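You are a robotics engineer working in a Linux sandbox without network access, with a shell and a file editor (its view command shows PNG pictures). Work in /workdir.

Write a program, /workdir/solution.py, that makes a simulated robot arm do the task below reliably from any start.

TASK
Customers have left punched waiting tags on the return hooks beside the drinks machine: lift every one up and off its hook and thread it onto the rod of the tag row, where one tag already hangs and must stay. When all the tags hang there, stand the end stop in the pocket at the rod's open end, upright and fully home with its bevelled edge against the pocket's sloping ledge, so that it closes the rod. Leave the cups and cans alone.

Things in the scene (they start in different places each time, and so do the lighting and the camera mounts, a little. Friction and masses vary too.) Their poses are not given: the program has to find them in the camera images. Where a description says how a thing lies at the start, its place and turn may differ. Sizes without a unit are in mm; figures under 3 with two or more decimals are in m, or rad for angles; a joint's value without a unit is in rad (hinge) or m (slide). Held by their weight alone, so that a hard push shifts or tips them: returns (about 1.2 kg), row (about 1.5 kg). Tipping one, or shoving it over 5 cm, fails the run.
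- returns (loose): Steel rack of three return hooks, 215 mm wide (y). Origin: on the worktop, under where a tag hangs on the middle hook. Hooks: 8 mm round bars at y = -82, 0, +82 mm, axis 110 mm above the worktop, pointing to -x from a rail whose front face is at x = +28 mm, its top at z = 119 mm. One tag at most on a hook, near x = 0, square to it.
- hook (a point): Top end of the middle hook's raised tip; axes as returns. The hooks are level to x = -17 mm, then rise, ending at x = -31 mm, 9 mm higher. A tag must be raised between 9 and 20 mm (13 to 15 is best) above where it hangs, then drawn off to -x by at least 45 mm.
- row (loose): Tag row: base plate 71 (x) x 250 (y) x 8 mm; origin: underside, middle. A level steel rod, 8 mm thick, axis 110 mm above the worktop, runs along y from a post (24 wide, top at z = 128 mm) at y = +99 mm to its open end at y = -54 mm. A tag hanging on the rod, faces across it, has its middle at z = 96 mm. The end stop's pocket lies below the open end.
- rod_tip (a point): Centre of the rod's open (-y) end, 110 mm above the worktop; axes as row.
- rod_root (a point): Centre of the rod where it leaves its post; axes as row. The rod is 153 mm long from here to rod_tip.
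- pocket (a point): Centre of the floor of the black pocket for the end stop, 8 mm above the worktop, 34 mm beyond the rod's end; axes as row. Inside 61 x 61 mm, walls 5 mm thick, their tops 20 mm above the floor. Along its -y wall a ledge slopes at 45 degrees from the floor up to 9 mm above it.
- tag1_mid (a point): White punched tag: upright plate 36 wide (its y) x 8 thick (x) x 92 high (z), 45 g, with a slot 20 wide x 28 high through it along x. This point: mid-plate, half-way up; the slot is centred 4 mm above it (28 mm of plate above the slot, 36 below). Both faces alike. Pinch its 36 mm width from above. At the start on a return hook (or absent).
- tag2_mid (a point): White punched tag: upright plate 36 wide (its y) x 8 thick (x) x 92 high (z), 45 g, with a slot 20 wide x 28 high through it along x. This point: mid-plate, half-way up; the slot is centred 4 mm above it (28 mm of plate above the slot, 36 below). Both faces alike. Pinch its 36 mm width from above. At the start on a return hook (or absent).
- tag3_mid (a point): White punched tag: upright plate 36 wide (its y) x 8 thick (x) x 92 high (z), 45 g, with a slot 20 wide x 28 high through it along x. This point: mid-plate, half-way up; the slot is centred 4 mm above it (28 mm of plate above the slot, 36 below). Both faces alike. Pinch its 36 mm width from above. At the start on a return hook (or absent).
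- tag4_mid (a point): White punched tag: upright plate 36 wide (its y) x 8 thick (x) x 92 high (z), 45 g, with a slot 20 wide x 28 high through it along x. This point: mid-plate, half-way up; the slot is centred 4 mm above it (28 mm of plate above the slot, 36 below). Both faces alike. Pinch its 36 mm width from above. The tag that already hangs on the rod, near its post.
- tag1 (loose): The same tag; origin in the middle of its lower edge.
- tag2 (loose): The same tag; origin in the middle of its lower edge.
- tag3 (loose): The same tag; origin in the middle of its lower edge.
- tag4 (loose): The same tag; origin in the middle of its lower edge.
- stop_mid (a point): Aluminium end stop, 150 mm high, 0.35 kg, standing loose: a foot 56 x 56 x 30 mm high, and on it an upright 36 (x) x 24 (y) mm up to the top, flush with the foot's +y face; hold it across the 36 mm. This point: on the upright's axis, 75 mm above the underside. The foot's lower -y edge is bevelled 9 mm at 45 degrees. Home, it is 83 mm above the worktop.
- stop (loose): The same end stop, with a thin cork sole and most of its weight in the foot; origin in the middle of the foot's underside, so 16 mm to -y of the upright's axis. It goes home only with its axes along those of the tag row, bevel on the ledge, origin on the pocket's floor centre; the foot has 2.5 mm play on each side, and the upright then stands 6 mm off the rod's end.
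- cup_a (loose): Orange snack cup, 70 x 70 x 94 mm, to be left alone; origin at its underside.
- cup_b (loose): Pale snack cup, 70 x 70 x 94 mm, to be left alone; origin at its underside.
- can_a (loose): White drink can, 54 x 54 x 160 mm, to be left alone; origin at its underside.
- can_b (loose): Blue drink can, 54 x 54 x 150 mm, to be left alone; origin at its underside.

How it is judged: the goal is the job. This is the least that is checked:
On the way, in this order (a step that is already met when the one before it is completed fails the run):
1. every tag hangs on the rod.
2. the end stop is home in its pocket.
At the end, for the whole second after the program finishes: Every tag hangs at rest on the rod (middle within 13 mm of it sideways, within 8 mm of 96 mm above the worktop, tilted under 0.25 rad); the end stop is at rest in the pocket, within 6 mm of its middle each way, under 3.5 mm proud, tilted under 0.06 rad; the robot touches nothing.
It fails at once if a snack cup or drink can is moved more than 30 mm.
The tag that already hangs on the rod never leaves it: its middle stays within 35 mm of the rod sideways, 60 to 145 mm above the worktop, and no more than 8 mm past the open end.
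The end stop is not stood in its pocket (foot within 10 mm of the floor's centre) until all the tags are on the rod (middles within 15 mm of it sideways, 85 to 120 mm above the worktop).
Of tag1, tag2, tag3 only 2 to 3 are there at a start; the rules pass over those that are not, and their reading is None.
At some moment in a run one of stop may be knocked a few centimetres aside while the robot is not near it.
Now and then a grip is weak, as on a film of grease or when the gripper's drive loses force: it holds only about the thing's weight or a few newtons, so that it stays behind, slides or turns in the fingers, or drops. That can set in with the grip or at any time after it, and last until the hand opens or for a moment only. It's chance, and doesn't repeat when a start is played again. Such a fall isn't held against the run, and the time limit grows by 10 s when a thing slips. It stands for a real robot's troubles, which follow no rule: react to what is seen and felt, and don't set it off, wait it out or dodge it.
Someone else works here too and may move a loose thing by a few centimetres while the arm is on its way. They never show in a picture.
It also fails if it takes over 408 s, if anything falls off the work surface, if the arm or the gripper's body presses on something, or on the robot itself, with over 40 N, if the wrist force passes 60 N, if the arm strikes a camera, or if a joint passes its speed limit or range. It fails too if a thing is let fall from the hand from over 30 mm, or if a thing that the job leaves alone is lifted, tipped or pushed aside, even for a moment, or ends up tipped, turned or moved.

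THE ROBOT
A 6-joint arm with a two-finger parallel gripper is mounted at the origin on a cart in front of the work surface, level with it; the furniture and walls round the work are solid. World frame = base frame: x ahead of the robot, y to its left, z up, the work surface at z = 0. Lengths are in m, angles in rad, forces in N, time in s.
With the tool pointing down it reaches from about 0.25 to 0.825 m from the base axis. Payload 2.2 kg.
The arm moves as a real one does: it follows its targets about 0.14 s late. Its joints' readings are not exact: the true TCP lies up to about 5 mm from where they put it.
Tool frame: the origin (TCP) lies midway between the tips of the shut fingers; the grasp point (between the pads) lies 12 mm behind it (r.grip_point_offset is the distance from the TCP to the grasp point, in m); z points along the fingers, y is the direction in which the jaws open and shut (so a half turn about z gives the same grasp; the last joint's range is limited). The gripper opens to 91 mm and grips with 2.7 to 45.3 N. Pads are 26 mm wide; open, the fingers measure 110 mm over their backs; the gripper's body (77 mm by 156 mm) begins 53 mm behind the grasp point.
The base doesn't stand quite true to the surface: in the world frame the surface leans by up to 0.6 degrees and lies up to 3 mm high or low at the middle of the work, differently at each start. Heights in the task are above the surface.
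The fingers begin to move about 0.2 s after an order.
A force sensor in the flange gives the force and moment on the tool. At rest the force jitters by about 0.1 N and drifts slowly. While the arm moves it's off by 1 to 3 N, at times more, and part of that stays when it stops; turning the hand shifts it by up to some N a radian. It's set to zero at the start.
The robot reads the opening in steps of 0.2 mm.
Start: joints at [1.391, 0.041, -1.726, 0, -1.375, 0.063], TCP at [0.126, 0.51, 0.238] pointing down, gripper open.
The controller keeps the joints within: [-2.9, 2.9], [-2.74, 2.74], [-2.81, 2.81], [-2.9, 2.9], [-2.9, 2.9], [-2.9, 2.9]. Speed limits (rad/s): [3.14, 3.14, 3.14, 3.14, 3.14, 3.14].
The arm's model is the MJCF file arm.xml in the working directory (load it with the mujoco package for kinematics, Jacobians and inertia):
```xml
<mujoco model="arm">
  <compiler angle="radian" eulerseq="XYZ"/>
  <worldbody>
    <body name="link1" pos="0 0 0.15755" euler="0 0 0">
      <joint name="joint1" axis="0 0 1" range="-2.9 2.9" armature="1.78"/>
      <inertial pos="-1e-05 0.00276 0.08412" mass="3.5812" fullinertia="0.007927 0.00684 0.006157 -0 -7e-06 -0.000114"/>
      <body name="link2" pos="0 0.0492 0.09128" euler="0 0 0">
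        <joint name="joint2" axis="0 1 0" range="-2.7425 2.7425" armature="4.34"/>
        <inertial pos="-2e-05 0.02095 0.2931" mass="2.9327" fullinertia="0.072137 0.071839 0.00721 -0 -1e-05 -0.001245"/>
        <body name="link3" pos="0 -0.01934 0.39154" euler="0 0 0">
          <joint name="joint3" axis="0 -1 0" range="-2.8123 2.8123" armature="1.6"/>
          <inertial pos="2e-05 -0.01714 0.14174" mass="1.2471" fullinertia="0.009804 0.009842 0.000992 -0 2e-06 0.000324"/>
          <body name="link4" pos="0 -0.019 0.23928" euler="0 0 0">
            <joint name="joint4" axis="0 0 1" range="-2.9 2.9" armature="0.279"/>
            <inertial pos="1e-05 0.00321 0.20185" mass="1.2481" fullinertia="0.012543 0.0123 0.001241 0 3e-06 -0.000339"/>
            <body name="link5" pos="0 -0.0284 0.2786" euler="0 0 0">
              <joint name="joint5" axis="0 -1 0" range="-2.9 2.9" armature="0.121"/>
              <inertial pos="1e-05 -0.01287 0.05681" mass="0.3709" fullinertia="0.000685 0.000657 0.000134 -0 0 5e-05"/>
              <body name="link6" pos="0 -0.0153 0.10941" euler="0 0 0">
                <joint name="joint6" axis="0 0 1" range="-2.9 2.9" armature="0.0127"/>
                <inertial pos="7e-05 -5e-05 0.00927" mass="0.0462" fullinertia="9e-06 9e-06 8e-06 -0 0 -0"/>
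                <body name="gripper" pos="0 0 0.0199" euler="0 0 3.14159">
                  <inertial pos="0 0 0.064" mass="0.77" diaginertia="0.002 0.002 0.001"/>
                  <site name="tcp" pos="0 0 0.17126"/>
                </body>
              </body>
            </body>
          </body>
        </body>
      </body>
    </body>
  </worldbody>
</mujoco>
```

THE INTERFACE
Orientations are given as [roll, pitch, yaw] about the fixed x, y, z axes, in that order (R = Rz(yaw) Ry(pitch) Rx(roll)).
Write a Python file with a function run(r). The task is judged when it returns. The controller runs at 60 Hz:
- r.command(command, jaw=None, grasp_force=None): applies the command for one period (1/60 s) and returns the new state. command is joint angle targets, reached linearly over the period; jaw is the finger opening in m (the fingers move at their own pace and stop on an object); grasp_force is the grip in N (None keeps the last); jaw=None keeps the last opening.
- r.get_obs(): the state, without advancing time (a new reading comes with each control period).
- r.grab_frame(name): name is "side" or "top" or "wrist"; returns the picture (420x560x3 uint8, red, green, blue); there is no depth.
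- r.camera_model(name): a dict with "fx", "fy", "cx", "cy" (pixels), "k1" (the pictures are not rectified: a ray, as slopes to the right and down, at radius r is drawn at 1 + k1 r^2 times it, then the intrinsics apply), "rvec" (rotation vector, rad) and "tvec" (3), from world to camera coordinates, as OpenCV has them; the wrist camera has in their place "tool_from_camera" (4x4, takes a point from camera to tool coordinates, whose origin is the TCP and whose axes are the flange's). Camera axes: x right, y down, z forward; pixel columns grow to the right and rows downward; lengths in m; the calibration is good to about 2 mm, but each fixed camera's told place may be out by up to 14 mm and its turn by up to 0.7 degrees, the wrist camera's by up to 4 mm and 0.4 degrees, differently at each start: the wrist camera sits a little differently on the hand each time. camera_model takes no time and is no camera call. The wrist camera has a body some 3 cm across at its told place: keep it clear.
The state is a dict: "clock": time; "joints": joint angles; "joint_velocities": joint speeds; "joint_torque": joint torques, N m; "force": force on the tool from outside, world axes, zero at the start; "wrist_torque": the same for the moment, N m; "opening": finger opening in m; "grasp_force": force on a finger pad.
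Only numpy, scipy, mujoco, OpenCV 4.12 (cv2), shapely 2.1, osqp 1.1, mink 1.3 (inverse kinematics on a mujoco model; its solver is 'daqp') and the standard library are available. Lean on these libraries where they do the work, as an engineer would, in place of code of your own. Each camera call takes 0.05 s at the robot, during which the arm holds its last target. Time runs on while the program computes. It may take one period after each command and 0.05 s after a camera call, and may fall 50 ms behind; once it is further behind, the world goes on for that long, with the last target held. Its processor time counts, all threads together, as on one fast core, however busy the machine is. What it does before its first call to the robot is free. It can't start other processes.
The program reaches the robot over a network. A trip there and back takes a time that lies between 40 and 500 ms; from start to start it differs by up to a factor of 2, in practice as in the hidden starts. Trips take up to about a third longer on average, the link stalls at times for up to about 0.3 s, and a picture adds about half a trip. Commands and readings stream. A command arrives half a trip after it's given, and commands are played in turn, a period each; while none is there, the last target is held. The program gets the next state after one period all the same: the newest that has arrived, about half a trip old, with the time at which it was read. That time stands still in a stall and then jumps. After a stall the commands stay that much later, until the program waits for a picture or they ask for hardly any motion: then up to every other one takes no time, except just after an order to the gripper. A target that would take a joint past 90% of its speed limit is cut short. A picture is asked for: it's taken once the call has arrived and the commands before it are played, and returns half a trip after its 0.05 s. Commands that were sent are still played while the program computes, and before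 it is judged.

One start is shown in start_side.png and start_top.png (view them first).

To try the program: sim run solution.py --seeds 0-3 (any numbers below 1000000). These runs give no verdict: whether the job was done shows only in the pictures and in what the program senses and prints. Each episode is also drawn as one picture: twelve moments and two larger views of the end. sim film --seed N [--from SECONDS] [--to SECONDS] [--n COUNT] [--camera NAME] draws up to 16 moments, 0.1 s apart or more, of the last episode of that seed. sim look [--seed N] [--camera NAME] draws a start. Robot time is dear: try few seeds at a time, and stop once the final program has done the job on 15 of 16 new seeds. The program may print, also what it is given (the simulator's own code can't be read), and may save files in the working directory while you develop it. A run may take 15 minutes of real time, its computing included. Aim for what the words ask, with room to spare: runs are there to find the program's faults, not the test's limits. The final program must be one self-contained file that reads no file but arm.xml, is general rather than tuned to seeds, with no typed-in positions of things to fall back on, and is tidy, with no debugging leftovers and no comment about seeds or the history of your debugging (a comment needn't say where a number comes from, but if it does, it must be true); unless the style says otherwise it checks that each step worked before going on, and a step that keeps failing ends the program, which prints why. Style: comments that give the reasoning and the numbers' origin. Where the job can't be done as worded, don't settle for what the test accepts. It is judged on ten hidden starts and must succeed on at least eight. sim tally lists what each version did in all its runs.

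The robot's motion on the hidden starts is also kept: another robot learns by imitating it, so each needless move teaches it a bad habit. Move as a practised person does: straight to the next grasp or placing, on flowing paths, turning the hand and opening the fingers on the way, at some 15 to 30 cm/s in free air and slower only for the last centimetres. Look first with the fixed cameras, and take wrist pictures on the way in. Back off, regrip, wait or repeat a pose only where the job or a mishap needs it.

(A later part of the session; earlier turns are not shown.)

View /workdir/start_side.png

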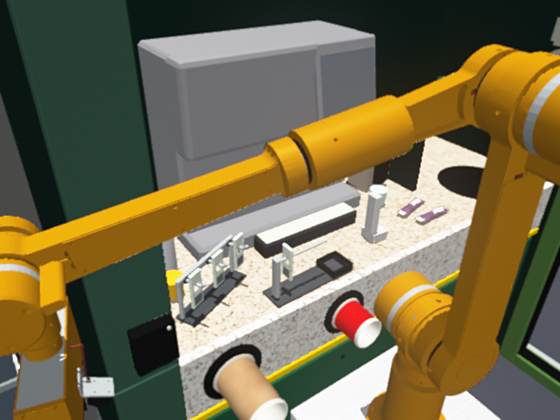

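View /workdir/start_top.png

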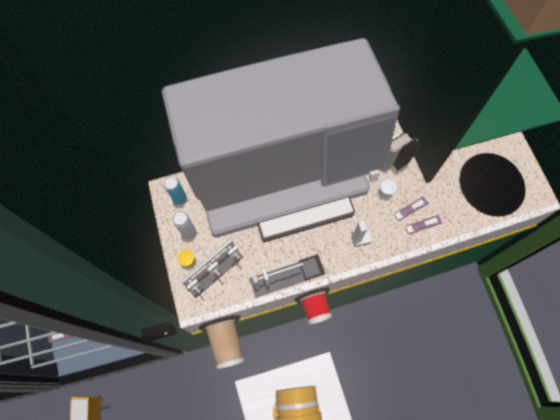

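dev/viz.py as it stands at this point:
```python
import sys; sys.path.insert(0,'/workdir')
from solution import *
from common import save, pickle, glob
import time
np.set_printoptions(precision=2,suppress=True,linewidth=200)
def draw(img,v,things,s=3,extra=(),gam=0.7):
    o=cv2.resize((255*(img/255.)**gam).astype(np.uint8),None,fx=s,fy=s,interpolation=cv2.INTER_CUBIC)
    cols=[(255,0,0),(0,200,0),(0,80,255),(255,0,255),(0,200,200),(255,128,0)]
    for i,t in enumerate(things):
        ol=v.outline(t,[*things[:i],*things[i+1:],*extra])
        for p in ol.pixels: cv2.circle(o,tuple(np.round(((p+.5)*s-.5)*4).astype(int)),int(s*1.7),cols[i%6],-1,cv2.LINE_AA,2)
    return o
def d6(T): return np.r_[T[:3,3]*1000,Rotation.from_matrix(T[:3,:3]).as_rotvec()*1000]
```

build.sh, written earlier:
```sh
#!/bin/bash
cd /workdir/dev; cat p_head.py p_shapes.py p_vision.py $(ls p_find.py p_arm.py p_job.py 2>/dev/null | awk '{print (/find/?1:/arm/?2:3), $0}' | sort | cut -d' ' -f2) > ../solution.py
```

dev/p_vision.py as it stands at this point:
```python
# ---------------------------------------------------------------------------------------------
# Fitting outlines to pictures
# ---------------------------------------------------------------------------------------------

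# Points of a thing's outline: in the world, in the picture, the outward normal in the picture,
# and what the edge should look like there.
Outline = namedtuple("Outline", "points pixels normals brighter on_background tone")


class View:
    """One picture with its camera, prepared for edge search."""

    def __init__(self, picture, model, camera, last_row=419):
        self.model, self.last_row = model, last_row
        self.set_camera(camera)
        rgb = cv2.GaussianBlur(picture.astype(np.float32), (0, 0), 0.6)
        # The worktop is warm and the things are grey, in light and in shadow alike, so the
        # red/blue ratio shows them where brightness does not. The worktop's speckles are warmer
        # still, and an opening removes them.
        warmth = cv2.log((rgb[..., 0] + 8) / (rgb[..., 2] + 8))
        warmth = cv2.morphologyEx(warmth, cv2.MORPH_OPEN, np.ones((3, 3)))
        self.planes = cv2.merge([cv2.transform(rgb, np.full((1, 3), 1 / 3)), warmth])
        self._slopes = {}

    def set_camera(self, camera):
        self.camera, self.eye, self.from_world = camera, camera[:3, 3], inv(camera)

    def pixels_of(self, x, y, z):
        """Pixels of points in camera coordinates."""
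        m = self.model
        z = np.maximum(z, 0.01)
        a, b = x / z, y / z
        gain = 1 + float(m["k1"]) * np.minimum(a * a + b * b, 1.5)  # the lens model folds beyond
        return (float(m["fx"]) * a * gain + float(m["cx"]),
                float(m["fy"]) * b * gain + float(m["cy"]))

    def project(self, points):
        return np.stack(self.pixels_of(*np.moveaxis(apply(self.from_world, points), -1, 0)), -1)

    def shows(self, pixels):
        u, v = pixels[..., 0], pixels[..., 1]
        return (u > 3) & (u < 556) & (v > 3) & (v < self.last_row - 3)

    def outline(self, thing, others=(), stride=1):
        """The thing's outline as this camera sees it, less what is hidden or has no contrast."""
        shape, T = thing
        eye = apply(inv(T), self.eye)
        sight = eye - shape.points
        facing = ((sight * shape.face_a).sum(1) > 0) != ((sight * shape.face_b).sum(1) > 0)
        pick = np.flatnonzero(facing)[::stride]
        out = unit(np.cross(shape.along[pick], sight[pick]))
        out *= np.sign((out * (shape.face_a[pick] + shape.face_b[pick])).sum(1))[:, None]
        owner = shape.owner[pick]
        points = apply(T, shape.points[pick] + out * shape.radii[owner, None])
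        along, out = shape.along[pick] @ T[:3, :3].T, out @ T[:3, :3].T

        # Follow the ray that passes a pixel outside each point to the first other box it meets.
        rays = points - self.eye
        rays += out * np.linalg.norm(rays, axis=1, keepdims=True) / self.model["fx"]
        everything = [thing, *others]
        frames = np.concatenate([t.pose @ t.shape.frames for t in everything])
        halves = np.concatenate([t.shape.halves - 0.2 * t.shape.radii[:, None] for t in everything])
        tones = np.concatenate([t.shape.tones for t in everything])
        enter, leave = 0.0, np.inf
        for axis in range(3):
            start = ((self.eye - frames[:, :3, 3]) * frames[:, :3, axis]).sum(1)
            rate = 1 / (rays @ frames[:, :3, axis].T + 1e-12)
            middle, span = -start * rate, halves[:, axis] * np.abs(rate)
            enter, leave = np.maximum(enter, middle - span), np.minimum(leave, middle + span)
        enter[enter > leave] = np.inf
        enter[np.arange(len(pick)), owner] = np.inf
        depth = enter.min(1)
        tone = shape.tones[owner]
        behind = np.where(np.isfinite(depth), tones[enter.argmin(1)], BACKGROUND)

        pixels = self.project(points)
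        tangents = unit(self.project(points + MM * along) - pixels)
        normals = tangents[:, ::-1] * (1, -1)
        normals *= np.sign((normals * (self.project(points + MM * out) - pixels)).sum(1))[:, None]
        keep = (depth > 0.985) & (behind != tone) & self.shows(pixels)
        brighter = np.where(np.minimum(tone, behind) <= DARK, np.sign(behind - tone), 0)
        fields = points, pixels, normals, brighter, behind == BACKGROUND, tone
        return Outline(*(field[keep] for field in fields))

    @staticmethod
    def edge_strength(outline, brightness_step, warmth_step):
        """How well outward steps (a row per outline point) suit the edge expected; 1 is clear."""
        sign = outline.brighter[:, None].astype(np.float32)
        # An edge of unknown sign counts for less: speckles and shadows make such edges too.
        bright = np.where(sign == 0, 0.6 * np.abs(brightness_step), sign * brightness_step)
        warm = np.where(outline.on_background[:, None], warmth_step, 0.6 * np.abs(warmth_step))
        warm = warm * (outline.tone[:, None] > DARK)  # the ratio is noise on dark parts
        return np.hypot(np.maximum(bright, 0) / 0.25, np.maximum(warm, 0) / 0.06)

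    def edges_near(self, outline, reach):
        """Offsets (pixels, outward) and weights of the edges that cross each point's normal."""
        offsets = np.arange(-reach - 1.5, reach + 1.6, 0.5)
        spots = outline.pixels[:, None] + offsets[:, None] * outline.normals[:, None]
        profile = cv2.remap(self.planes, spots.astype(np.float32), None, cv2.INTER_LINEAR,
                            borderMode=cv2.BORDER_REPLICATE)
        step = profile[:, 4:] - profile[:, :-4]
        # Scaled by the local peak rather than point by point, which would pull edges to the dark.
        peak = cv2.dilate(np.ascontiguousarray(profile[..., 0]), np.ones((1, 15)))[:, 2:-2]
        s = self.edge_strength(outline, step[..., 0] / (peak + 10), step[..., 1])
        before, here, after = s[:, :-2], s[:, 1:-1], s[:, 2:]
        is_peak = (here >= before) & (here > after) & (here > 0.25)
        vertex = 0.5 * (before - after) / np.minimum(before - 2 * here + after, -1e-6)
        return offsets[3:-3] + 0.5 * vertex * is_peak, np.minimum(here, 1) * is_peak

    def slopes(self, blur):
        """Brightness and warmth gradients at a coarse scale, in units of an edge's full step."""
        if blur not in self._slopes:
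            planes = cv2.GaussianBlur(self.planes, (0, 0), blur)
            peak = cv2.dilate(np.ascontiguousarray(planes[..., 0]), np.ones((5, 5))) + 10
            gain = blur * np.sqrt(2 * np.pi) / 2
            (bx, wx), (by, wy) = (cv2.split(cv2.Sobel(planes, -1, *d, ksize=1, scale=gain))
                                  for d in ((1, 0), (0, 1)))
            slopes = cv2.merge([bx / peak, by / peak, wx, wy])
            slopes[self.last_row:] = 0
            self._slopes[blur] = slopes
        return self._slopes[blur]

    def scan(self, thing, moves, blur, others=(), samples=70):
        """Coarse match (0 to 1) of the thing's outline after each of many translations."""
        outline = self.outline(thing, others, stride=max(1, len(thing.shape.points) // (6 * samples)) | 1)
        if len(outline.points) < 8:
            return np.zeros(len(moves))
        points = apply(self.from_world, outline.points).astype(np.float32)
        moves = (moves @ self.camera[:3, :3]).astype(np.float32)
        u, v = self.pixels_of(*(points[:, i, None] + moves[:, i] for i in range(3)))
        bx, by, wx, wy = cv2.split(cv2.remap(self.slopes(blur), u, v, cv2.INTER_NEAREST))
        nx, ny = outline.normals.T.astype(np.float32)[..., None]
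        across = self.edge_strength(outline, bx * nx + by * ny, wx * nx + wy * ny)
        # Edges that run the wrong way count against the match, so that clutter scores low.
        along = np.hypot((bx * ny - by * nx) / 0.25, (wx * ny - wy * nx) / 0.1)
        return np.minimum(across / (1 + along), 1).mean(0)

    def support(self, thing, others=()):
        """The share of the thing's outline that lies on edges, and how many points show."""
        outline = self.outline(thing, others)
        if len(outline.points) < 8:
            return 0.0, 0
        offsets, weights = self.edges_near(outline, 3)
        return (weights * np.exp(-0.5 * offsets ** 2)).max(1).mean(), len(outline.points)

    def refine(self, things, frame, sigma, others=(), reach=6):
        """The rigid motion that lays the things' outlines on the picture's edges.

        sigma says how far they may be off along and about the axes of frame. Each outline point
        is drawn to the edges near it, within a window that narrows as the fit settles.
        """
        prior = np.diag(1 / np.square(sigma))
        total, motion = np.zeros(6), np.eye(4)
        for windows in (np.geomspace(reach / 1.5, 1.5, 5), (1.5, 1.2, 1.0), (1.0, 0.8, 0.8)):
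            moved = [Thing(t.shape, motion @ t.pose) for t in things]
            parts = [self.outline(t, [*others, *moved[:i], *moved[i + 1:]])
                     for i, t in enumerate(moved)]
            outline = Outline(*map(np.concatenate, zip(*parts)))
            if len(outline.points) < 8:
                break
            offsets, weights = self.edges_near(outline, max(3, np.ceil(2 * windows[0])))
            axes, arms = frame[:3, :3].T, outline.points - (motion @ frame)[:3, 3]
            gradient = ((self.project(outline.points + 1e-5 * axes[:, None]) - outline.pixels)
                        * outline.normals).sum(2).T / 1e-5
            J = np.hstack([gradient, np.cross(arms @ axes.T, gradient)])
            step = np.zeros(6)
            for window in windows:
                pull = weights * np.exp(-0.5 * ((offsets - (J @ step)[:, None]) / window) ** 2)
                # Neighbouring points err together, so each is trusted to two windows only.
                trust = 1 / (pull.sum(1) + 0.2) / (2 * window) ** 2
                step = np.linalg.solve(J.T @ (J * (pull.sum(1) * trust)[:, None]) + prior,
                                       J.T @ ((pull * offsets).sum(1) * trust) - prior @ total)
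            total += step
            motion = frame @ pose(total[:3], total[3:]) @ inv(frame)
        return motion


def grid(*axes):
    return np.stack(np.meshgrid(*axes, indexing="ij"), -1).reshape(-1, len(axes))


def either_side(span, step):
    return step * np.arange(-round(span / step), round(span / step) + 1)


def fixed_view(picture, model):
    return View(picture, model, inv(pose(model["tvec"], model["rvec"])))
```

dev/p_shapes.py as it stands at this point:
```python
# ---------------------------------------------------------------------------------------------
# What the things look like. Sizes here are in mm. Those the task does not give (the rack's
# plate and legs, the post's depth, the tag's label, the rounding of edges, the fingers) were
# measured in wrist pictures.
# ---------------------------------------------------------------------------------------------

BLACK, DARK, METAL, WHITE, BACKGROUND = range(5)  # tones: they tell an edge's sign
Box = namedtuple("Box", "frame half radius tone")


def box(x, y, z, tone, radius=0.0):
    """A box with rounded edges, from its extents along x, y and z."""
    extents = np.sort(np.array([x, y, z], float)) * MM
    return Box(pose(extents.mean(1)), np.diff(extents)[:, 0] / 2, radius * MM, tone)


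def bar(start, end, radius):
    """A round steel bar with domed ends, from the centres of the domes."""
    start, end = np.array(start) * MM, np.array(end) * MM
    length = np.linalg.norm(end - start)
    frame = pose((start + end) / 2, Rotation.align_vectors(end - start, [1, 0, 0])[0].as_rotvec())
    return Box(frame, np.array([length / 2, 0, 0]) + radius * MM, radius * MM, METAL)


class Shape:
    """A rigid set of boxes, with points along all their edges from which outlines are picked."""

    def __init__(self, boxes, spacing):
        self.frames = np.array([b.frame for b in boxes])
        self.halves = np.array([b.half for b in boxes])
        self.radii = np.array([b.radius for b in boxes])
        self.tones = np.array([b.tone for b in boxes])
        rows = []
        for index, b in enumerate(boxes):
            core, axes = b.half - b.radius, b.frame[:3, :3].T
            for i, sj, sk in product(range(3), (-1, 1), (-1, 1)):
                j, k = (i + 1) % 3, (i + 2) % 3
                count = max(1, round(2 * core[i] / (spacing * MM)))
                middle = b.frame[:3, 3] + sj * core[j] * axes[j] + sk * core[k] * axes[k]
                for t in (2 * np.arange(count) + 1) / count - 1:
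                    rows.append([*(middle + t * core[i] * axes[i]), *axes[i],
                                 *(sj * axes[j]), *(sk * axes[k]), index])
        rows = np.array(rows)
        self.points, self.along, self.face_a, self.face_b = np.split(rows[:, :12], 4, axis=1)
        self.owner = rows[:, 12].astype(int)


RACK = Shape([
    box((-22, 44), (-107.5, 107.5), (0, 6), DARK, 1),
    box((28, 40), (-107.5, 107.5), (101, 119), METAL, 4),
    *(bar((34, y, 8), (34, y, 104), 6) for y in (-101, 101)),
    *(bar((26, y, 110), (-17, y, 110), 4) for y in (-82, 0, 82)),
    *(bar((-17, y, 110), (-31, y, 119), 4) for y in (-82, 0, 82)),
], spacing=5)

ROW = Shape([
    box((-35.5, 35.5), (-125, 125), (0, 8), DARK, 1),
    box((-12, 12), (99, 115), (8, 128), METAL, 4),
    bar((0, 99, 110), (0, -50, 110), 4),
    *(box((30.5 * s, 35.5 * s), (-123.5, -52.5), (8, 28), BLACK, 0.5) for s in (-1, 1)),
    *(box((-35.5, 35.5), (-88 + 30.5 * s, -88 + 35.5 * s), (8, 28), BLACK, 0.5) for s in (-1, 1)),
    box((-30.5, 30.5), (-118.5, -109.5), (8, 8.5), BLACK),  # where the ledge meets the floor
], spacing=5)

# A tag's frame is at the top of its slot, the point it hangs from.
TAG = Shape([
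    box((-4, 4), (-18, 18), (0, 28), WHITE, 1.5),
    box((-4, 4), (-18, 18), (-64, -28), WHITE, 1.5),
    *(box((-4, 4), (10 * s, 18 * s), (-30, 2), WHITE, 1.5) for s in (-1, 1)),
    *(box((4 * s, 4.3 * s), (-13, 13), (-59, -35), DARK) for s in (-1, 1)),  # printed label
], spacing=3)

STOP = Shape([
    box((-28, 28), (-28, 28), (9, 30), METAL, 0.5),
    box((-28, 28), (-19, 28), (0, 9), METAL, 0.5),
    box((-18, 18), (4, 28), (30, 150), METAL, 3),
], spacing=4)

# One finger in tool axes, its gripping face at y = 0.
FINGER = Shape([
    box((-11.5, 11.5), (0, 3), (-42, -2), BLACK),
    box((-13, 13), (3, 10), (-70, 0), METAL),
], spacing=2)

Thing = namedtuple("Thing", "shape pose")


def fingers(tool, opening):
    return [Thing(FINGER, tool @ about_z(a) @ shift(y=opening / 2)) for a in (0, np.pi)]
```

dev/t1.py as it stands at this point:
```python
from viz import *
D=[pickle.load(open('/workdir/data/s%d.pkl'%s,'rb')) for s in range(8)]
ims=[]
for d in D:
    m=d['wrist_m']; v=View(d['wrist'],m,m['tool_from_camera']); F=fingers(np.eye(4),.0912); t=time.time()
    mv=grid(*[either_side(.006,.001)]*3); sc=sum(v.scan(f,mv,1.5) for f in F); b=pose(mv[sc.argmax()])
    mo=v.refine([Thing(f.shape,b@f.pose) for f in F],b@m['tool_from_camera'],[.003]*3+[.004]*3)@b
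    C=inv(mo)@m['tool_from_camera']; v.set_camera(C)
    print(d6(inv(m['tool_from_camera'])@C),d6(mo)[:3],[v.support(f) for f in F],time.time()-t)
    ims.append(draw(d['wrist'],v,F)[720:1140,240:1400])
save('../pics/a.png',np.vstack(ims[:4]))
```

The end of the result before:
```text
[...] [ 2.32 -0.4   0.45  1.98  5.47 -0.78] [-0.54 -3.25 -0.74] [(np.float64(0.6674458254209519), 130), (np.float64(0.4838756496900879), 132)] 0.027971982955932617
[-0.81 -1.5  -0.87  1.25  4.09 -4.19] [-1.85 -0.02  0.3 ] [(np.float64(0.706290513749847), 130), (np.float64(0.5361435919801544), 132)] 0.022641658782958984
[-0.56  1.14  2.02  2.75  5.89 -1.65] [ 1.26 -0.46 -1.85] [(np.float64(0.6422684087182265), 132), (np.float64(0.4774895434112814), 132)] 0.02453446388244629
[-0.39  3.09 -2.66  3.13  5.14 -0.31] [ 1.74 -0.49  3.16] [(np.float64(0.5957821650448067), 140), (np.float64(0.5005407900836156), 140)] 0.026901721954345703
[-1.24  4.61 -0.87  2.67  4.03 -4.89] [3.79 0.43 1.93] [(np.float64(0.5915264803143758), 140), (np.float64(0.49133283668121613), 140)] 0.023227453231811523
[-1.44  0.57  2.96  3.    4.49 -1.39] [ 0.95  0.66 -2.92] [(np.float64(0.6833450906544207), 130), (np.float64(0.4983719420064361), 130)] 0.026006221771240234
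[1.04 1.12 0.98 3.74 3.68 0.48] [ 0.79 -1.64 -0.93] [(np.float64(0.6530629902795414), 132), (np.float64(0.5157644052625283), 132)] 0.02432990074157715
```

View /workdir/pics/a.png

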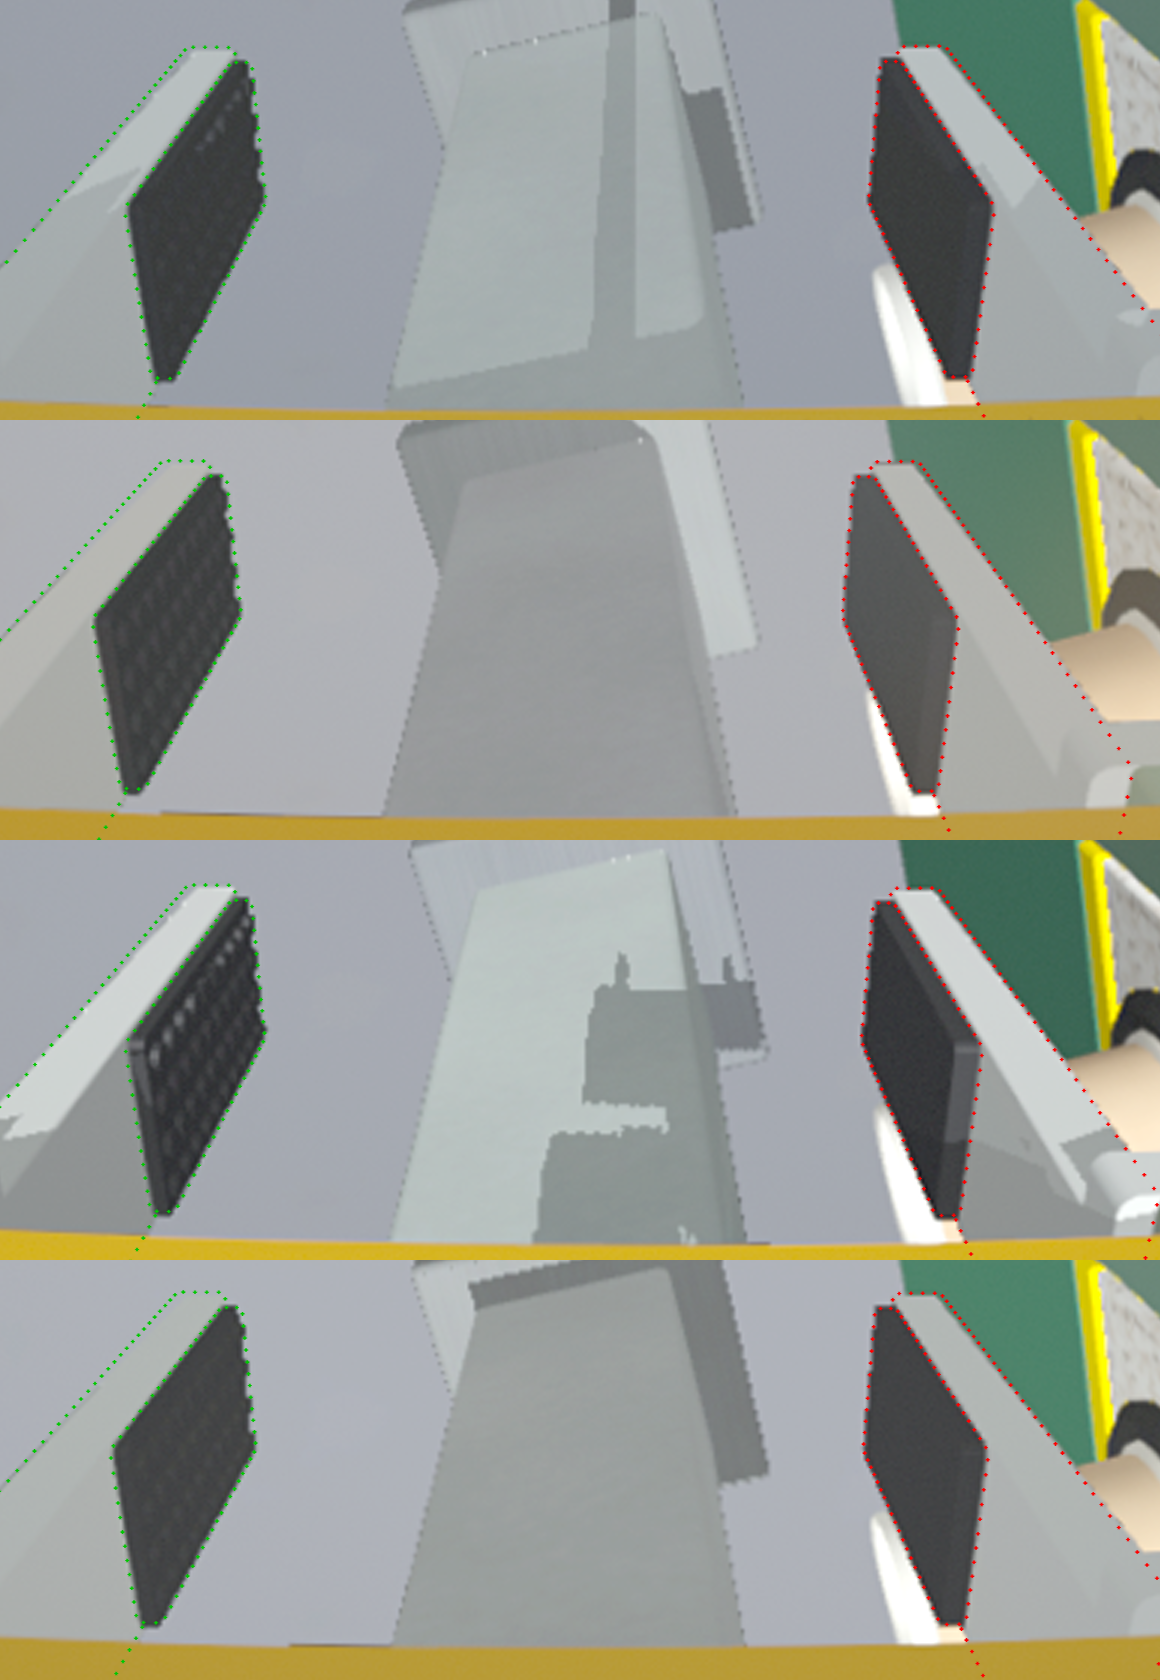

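```bash
cd /workdir/dev; cat > t2.py <<'E'
from viz import *
o=pickle.load(open('../data/p1.pkl','rb'))[0]
d=pickle.load(open('/workdir/data/s0.pkl','rb'))
m=d['wrist_m']; v=View(d['wrist'],m,m['tool_from_camera']); F=fingers(np.eye(4),.0912)
mv=grid(*[either_side(.006,.001)]*3); sc=sum(v.scan(f,mv,1.5) for f in F); b=pose(mv[sc.argmax()])
mo=v.refine([Thing(f.shape,b@f.pose) for f in F],b@m['tool_from_camera'],[.003]*3+[.001,.001,.004])@b
C=inv(mo)@m['tool_from_camera']
def locate(v,shape,guess,span,turn,others=(),step=.004,dyaw=.08,blur=3):
    mv=grid(either_side(span,step),either_side(span,step),[0]); c=[]
    for a in either_side(turn,dyaw):
        T=guess@about_z(a); s=v.scan(Thing(shape,T),mv,blur,others); c.append((s.max(),pose(mv[s.argmax()])@T))
    c.sort(key=lambda x:-x[0]); res=[]
    for s,T in c[:2]:
        T=v.refine([Thing(shape,T)],T,[.01,.01,.004,.008,.008,.1],others,reach=9)@T
        res.append((*v.support(Thing(shape,T),others),s,T))
    return max(res,key=lambda x:x[0])
G={'rack':(RACK,pose((.49,0,0),(0,0,-.2)),[1,2,3,4]),'row':(ROW,pose((.485,-.245,0),(0,0,.08)),[5,6,7,8]),'stop':(STOP,pose((.545,-.475,0),(0,0,1.6)),[9,10,11])}
ims=[];R=[]
for n,(sh,g,idx) in G.items():
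  for i in idx:
    x=o[i]; t=time.time(); v=View(x['img'],m,x['T']@C,362); F=fingers(x['T'],x['o']['opening'])
    ot=F+([Thing(TAG,g@shift(0,y,.114)) for y in(-.082,0,.082)] if 0 else [])
    s,k,cs,T=locate(v,sh,g,.04,.25 if n!='stop' else 3.14,ot,dyaw=.08 if n!='stop' else .2)
    print(n,i,round(s,2),k,round(cs,2),d6(T),time.time()-t)
    th=[Thing(sh,T)]
    tg=[T@shift(0,y,.114) for y in(-.082,0,.082)] if n=='rack' else [T@shift(0,.07,.114)@about_z(np.pi/2)] if n=='row' else []
    for g2 in tg:
        mv=grid(either_side(.014,.002),either_side(.004,.002),[0])@g2[:3,:3].T; sc=v.scan(Thing(TAG,g2),mv,2,[th[0]]+F); g3=pose(mv[sc.argmax()])@g2
        g3=v.refine([Thing(TAG,g3)],g3,[.005,.004,.001,.02,.02,.08],[th[0]]+F)@g3
        print('    tag',round(sc.max(),2),v.support(Thing(TAG,g3),[th[0]]+F),d6(inv(g2)@g3)); th.append(Thing(TAG,g3))
    ims.append(draw(x['img'],v,th,extra=F)); R.append((n,i,[t.pose for t in th]))
pickle.dump((C,R),open('../data/fit1.pkl','wb'))
save('../pics/a.png',np.vstack([ims[1][420:1020],ims[2][240:780],ims[6][150:660]]))
save('../pics/b.png',np.vstack([np.hstack([ims[3][380:1180,600:1100],ims[4][100:900,600:1100],ims[7][200:1000,560:1060]]),np.hstack([ims[8][200:760,560:1060],ims[9][100:660,650:1150],ims[10][600:1160,700:1200]])]))
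E
python t2.py
```

View /workdir/pics/a.png

View /workdir/pics/b.png

```text
rack 1 0.5 300 0.65 [ 466.53   11.59    6.02    6.29   -1.98 -191.2 ] 0.041899919509887695
    tag 0.9 (np.float64(0.8481601551733791), 102) [  1.14   0.    -0.18   0.69  -0.55 -22.83]
    tag 0.82 (np.float64(0.8865111159997626), 115) [-4.9  -0.17 -0.42  3.86 11.84 17.69]
    tag 0.83 (np.float64(0.7695431178268916), 97) [ 5.35  0.19 -0.09  2.21 -5.48 36.1 ]
rack 2 0.47 307 0.49 [ 465.89   11.41    6.14    8.99    3.47 -190.6 ] 0.0415797233581543
    tag 0.78 (np.float64(0.7969075808425213), 97) [  0.54  -0.36  -0.03  -1.36  -2.66 -14.14]
    tag 0.83 (np.float64(0.8472686778921452), 137) [-5.16 -0.12 -0.69  3.22 -0.32 -1.48]
    tag 0.77 (np.float64(0.8570555702625713), 87) [ 4.9   0.47 -0.42  7.41 -3.85 18.18]
rack 3 0.47 301 0.55 [ 473.73   16.14   -3.46    1.44   -8.67 -191.46] 0.046666622161865234
    tag 0.57 (np.float64(0.43327753035364286), 107) [ -7.56  -2.97  -0.31  -1.48 -13.97  83.45]
    tag 0.77 (np.float64(0.6367927571872959), 103) [-7.51 -4.9   0.95 -1.97 18.06 57.83]
    tag 0.8 (np.float64(0.6638115232396865), 108) [ 3.65 -0.7   0.36 -4.31 15.38 20.5 ]
rack 4 0.54 211 0.55 [ 467.39   10.13    6.79    5.01   -3.12 -189.22] 0.036943912506103516
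    tag 0.47 (np.float64(0.4478431223129033), 24) [-9.38 -0.03 -0.    0.35  3.98 -0.91]
    tag 0.86 (np.float64(0.8144129165005516), 101) [-4.3   0.17  0.11 -0.71  8.92  0.86]
    tag 0.97 (np.float64(0.8916667261530075), 116) [ 5.36  0.52  0.17  0.07  3.74 -6.64]
row 5 0.84 323 0.65 [ 474.64 -246.21    4.28   -5.65   -2.16   94.49] 0.031589508056640625
    tag 0.99 (np.float64(0.8782645167446516), 121) [  3.87  -0.84   0.06 -14.81   2.45  -3.05]
row 6 0.94 222 0.94 [ 474.54 -246.67    2.34   -1.38   -1.53   93.43] 0.02842116355895996
    tag 0.36 (np.float64(0.1917413218878181), 72) [-8.96 -1.72 -0.02 -2.53 -1.62  6.89]
row 7 0.8 318 0.78 [ 475.4  -243.77    5.06    2.18   -6.7    92.96] 0.03073906898498535
    tag 0.72 (np.float64(0.7713713773531232), 125) [ 5.49 -0.13  0.1   2.06 -0.18  0.24]
row 8 0.82 276 0.59 [ 478.52 -245.6     5.13    0.57   -9.3    90.1 ] 0.02877020835876465
    tag 0.66 (np.float64(0.7840964982985602), 119) [ 5.89  0.05  0.14  1.71 -0.62  2.53]
stop 9 0.96 131 0.97 [ 545.15 -467.71    2.88   -2.53   -5.24 1691.64] 0.06717538833618164
stop 10 0.97 63 0.78 [ 543.45 -466.66    3.27   -1.98   -5.83 1694.4 ] 0.05395317077636719
stop 11 0.88 118 0.97 [ 545.71 -468.33    1.82    2.19   -6.17 1692.68] 0.06076812744140625
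```

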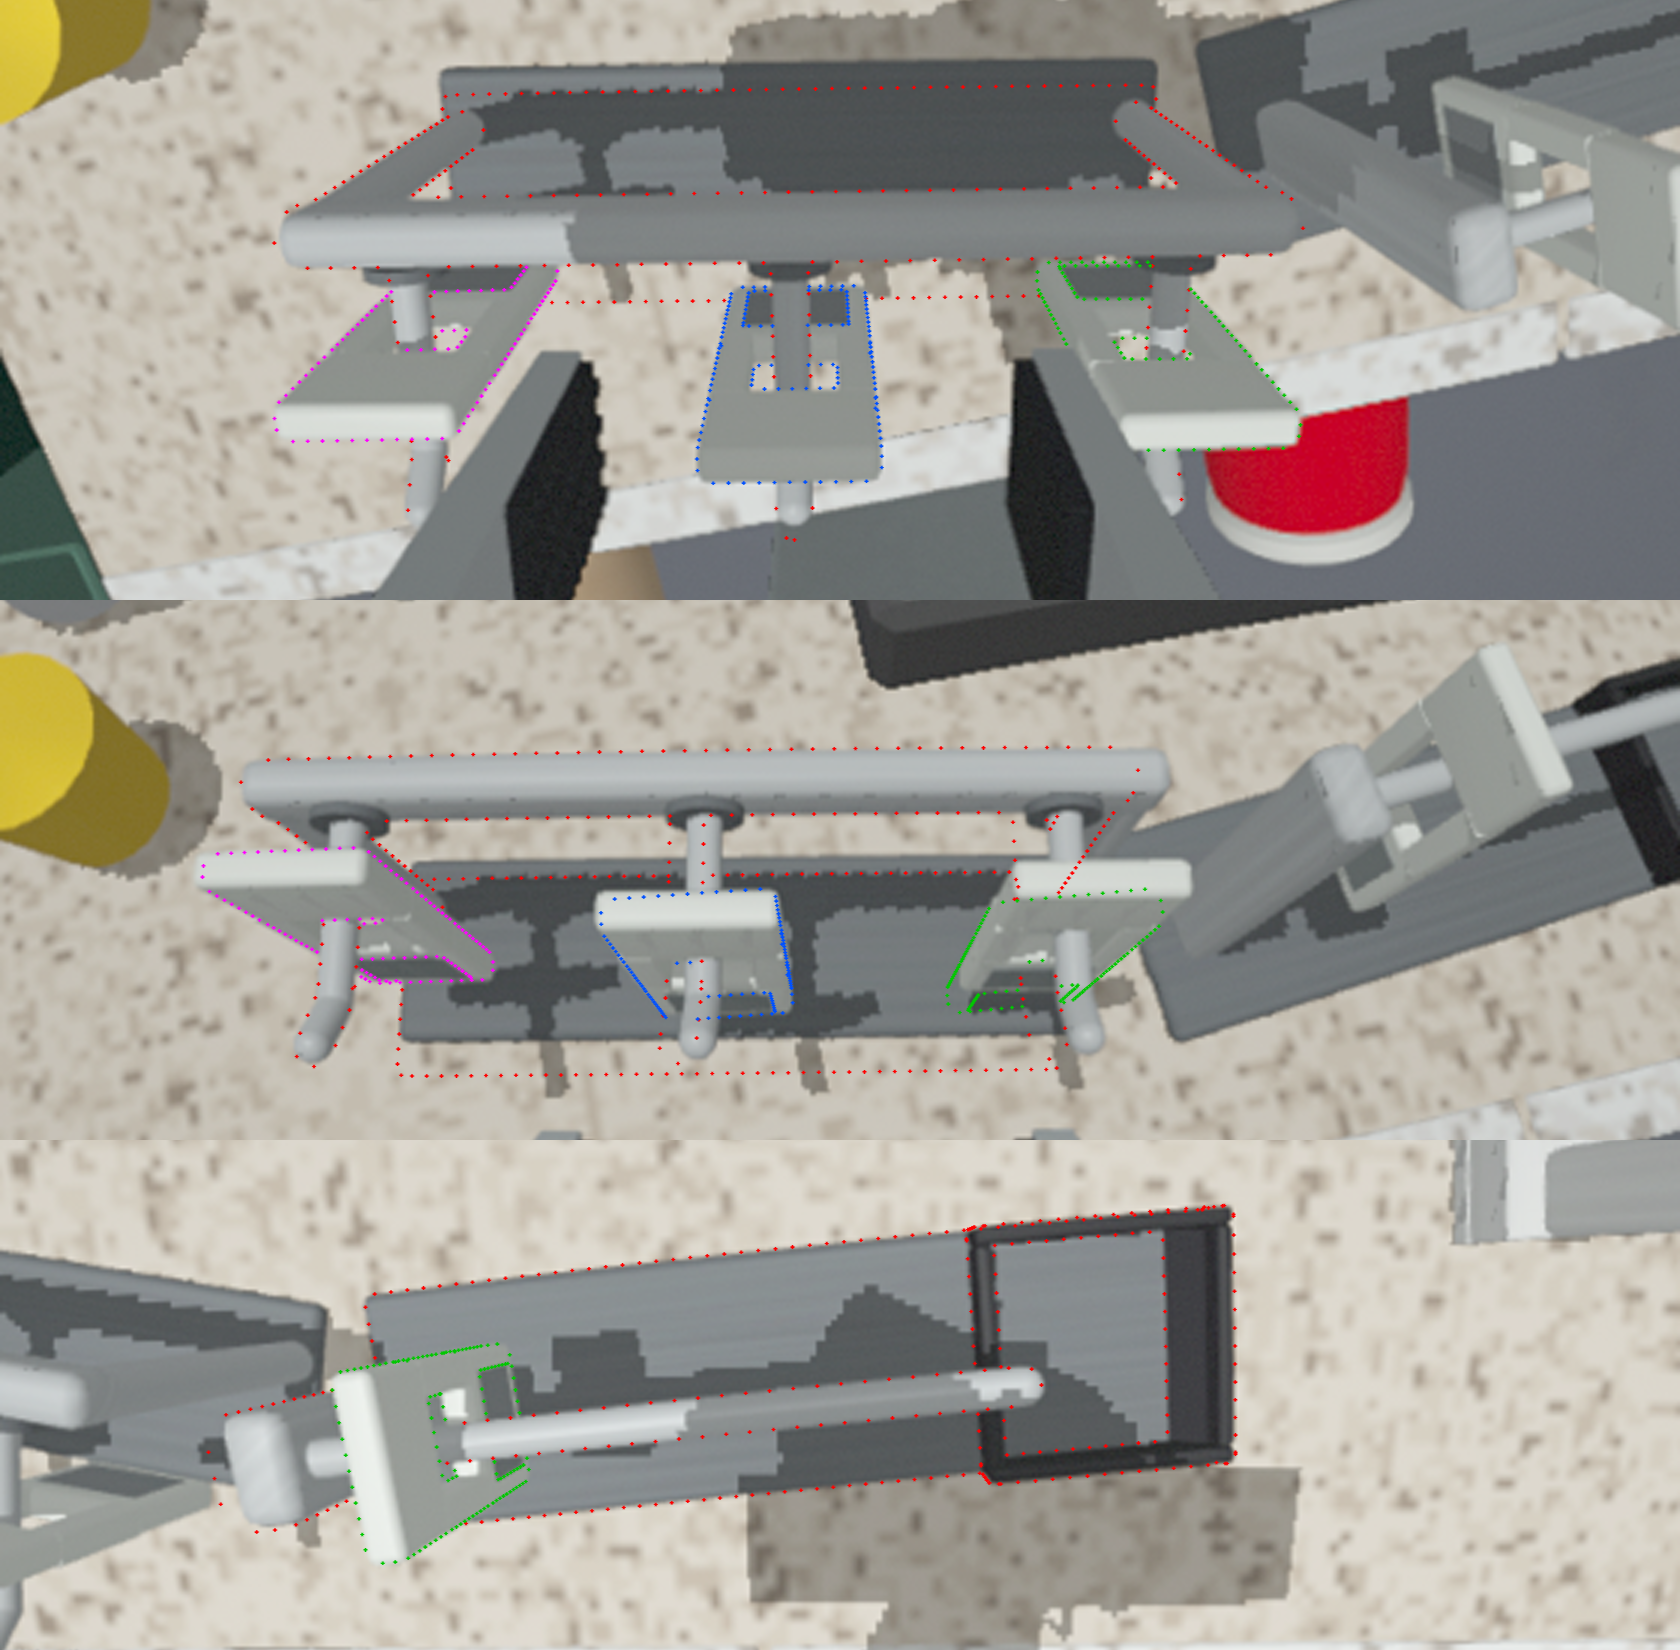

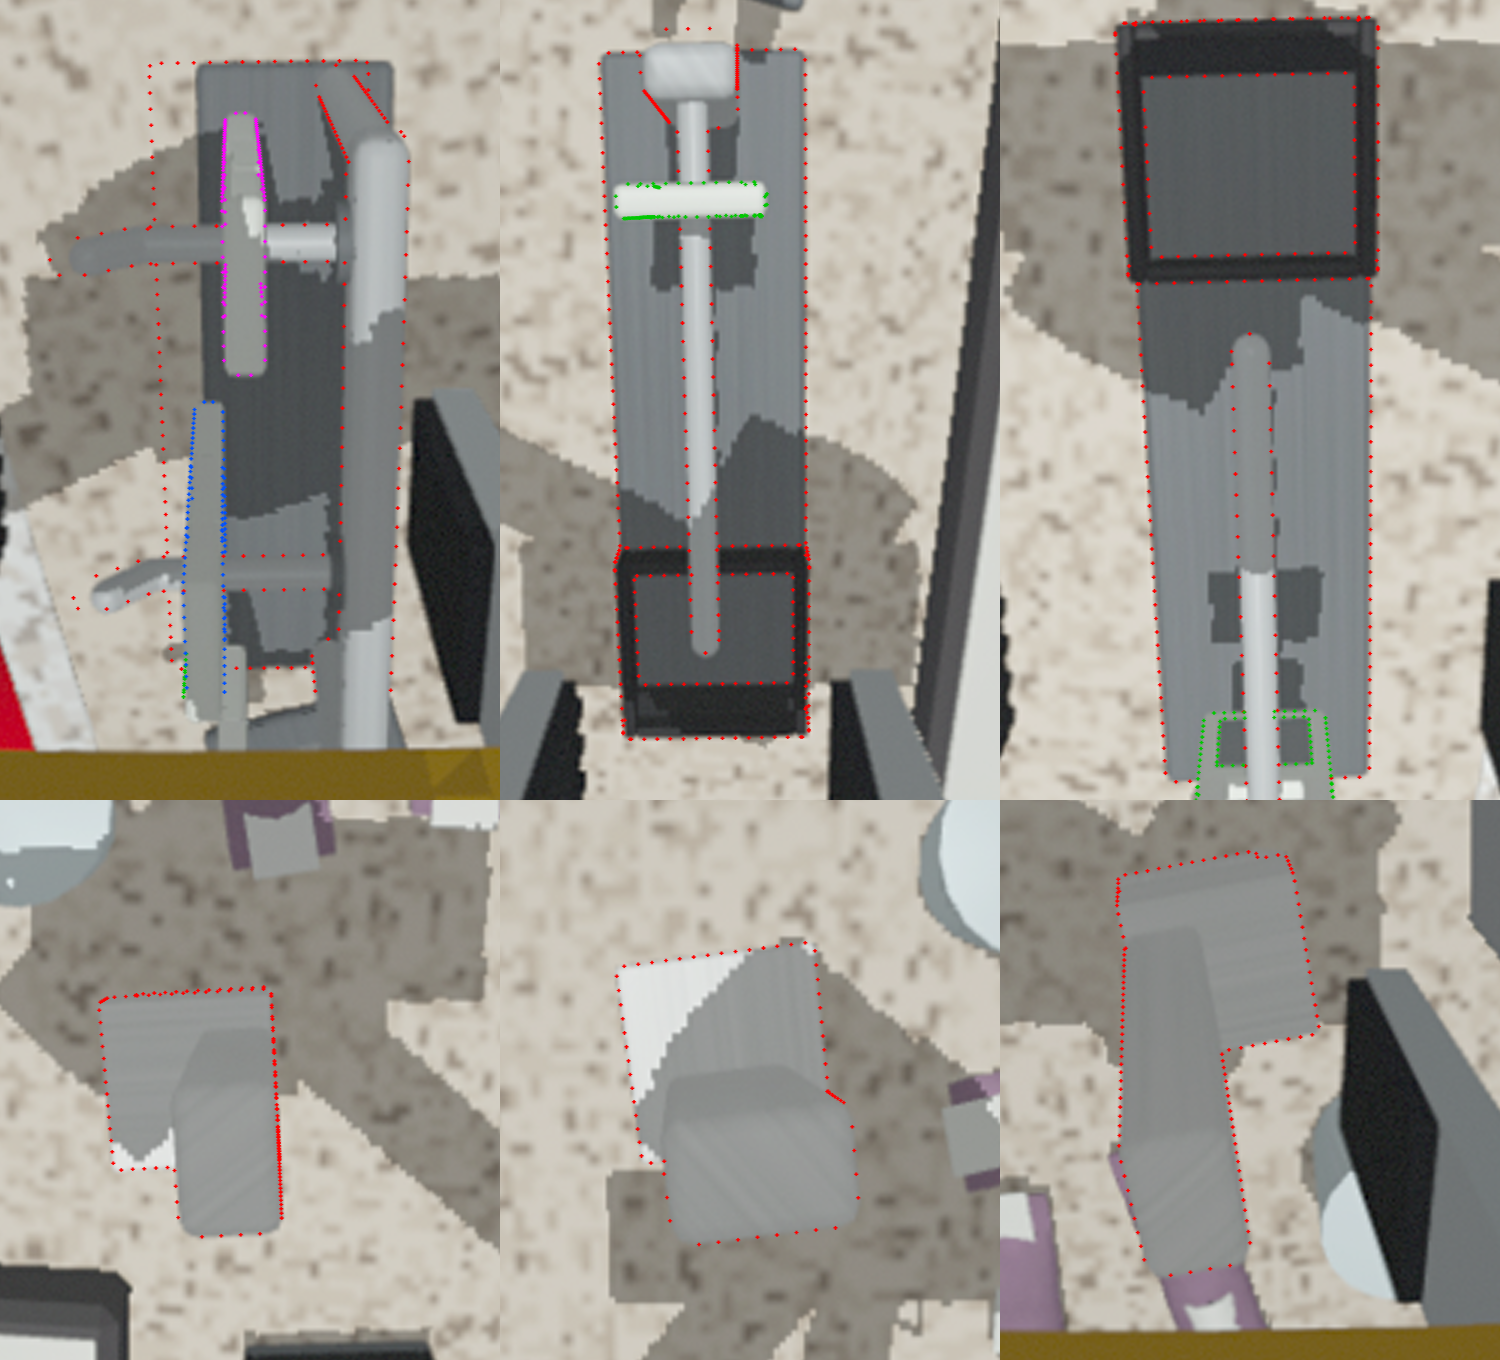

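```bash
cd /workdir/dev; python - <<'E'
s=open('p_vision.py').read()
s=s.replace('''        tangents = unit(self.project(points + MM * along) - pixels)
        normals = tangents[:, ::-1] * (1, -1)
''','''        tangents = self.project(points + shape.spacing * along) - pixels
        normals = unit(tangents)[:, ::-1] * (1, -1)
''').replace('''        brighter = np.where(np.minimum''','''        # Thin out foreshortened edges to about a point every two pixels (golden-ratio dither).
        keep &= pick * 0.618 % 1 < np.linalg.norm(tangents, axis=1) / 2
        brighter = np.where(np.minimum''')
open('p_vision.py','w').write(s)
s=open('p_shapes.py').read()
s=s.replace('''        self.frames = np.array([b.frame''','''        self.spacing = spacing * MM
        self.frames = np.array([b.frame''').replace("(spacing * MM)))","self.spacing))")
open('p_shapes.py','w').write(s)
E
./build.sh; cat > t3.py <<'E'
from viz import *
def calib(make,d0,views,sig,iters=8,ds=2.0):
    # views: (view, pose, others)
    d=np.array(d0,float); P=[v[1] for v in views]; n=len(d); P0=[p.copy() for p in P]
    for it,win in enumerate(np.geomspace(3,0.8,iters)):
        sh=make(d); shs=[make(d+1e-4*e) for e in np.eye(n)]; N=n+6*len(P); H=np.zeros((N,N)); g=np.zeros(N)
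        H[:n,:n]+=np.eye(n)/ds**2; g[:n]-=(d-d0)/ds**2
        for i,(v,_,ot) in enumerate(views):
            def O(sh,T):
                th=sh(T); return Outline(*map(np.concatenate,zip(*[v.outline(t,ot) for t in th])))
            ol=O(sh,P[i]); off,w=v.edges_near(ol,7); pull=w*np.exp(-.5*(off/win)**2); J=np.zeros((len(off),N))
            def dj(o2):
                k=np.linalg.norm(ol.pixels[:,None]-o2.pixels[None],axis=2).argmin(1); x=((o2.pixels[k]-ol.pixels)*ol.normals).sum(1); x[abs(x)>.01]=0; return x
            for k in range(n): J[:,k]=dj(O(shs[k],P[i]))/1e-4
            for k,e in enumerate(np.eye(6)*1e-7): J[:,n+6*i+k]=dj(O(sh,P[i]@pose(e[:3],e[3:])))/1e-7
            tr=1/(pull.sum(1)+.2); H+=J.T@(J*(pull.sum(1)*tr)[:,None]); g+=J.T@((pull*off).sum(1)*tr)
            s=slice(n+6*i,n+6*i+6); H[s,s]+=np.diag(1/np.square(sig)); g[s]-=d6(inv(P0[i])@P[i])/1000/np.square(sig)
        x=np.linalg.solve(H,g); d+=x[:n]
        for i in range(len(P)): e=x[n+6*i:n+6*i+6]; P[i]=P[i]@pose(e[:3],e[3:])
    print('dims',d,'\n  +-',np.sqrt(np.diag(np.linalg.inv(H)))[:n])
    for p in P: print('   ',d6(p))
    return d,P
if __name__=='__main__':
  o=pickle.load(open('../data/p1.pkl','rb'))[0]; C,R=pickle.load(open('../data/fit1.pkl','rb')); m=o[0]['m']
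  V=lambda i:View(o[i]['img'],m,o[i]['T']@C,362); F=lambda i:fingers(o[i]['T'],o[i]['o']['opening'])
  def rack(d):
    S=Shape([box((d[0],d[1]),(-d[2],d[2]),(0,d[3]),DARK,1),box((28,d[4]),(-d[5],d[5]),(d[6],119),METAL,d[7]),*(bar((d[8],y,8),(d[8],y,104),d[10]) for y in(-d[9],d[9])),
     *(bar((26,y,110),(-17,y,110),4) for y in(-82,0,82)),*(bar((-17,y,110),(d[11],y,d[12]),4) for y in(-82,0,82))],5)
    return lambda T:[Thing(S,T)]
  r0=R[1][2]
  calib(rack,[-8,52,107.5,6,40,106,101,4,34,100,6,-28,117],[(V(i),r0[0],F(i)+[Thing(TAG,t) for t in r0[1:]]) for n,i,p in R if n=='rack'],[.003]*3+[.005]*3)
  def row(d):
    S=Shape([box((-d[0],d[0]),(-125,d[1]),(0,8),DARK,1),box((-d[2],d[2]),(99,d[3]),(8,128),METAL,d[4]),bar((0,99,110),(0,d[5],110),4),
    *(box((d[6]*s,d[7]*s),(-123.5,-52.5),(8,28),BLACK,.5) for s in(-1,1)),*(box((-35.5,35.5),(-88+d[6]*s,-88+d[7]*s),(8,28),BLACK,.5) for s in(-1,1)),box((-30.5,30.5),(-118.5,d[8]),(8,8.5),BLACK)],5)
    return lambda T:[Thing(S,T)]
  calib(row,[35.5,125,12,112,3,-50,30.5,35.5,-109.5],[(V(i),p[0],F(i)+[Thing(TAG,R[4][2][1])]) for n,i,p in R if n=='row'],[.003]*3+[.005]*3)
  def tag(d):
    S=Shape([box((-4,4),(-18,18),(0,28),WHITE,d[0]),box((-4,4),(-18,18),(-64,-28),WHITE,d[0]),*(box((-4,4),(10*s,18*s),(-30,2),WHITE,d[0]) for s in(-1,1)),*(box((4*s,4.3*s),(-d[1],d[1]),(d[2],d[3]),DARK) for s in(-1,1))],3)
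    return lambda T:[Thing(S,T)]
  calib(tag,[1.5,13,-59,-35],[(V(i),t,F(i)+[Thing(RACK if n=='rack' else ROW,p[0])]) for n,i,p in R if i in(1,2,7,8) for t in p[1:]],[.003]*3+[.02]*3)
  D=[pickle.load(open('/workdir/data/s%d.pkl'%s,'rb')) for s in range(8)]; vs=[]
  for d in D:
    v=View(d['wrist'],m,m['tool_from_camera']); f=fingers(np.eye(4),.0912); mv=grid(*[either_side(.006,.001)]*3); sc=sum(v.scan(k,mv,1.5) for k in f); vs.append((v,pose(mv[sc.argmax()]),[]))
  def pad(d):
    S=[Shape([box((-d[0],d[0]),(d[1+2*k],d[2+2*k]),(d[5],d[6]),BLACK)],2) for k in(0,1)]
    return lambda T:[Thing(s,f.pose) for s,f in zip(S,fingers(T,.0912))]
  calib(pad,[11.5,0,3,0,3,-42,-2],vs,[.003]*3+[.004]*3)
E
python t3.py
```

```text
dims [ -7.16  52.24 107.06   6.9   40.16 106.29 101.31   5.65  34.29 100.     5.72 -26.74 118.53] 
  +- [0.31 0.3  0.36 0.97 0.29 0.44 0.88 0.76 0.22 0.22 0.08 0.29 0.48]
    [ 466.61   11.81    7.31    9.93   -1.09 -190.97]
    [ 466.26   11.44    7.     11.16    1.63 -190.29]
    [ 466.88   12.44    8.63    9.21   -0.64 -189.6 ]
    [ 466.69   11.12    7.84    8.35    3.01 -190.51]
dims [  35.61  126.03   11.45  112.36    4.99  -50.08   30.84   35.43 -109.75] 
  +- [0.09 0.53 0.23 0.75 1.08 0.44 0.11 0.1  0.18]
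    [ 474.76 -246.75    3.3    -5.67   -2.76   93.65]
    [ 474.55 -246.75    1.97   -1.78   -1.66   93.45]
    [ 475.4  -244.      4.17    3.97   -7.68   92.81]
    [ 478.57 -245.63    4.3    -1.92  -10.75   90.47]
dims [  2.19  13.   -57.43 -34.27] 
  +- [0.18 0.12 0.59 0.41]
    [ 451.73  -69.85  119.13    9.28   -7.98 -200.76]
    [ 461.17   11.82  118.54    9.97    5.82 -182.45]
    [ 487.27   90.22  120.81   -0.89  -17.76 -166.  ]
    [ 451.83  -70.51  120.63   14.24   -6.95 -205.95]
    [ 460.69   11.38  118.6    11.05   -7.12 -192.43]
    [ 486.63   90.38  120.5     9.72   -8.27 -185.98]
    [ 467.89 -169.44  120.96   -0.26   -6.22 1664.41]
    [ 470.61 -170.87  119.94   -7.03   -5.8  1664.08]
dims [ 11.93  -0.01   3.05   0.33   2.76 -41.96  -2.09] 
  +- [0.11 0.82 0.83 0.84 0.85 1.01 1.24]
    [-1.12  0.63 -1.2   3.11 -0.04 -1.23]
    [-0.59 -3.25 -0.71  0.67 -0.37 -1.26]
    [-1.76  0.02  0.4  -2.48 -0.22  3.09]
    [ 1.21 -0.47 -1.68  1.51 -0.72 -0.09]
    [ 1.73 -0.53  3.2   1.22 -1.36 -2.46]
    [ 3.8   0.44  1.85 -1.83 -0.82  3.45]
    [ 0.88  0.66 -2.96  0.43 -0.52 -0.49]
    [ 0.79 -1.63 -1.   -1.05 -0.91 -1.87]
```

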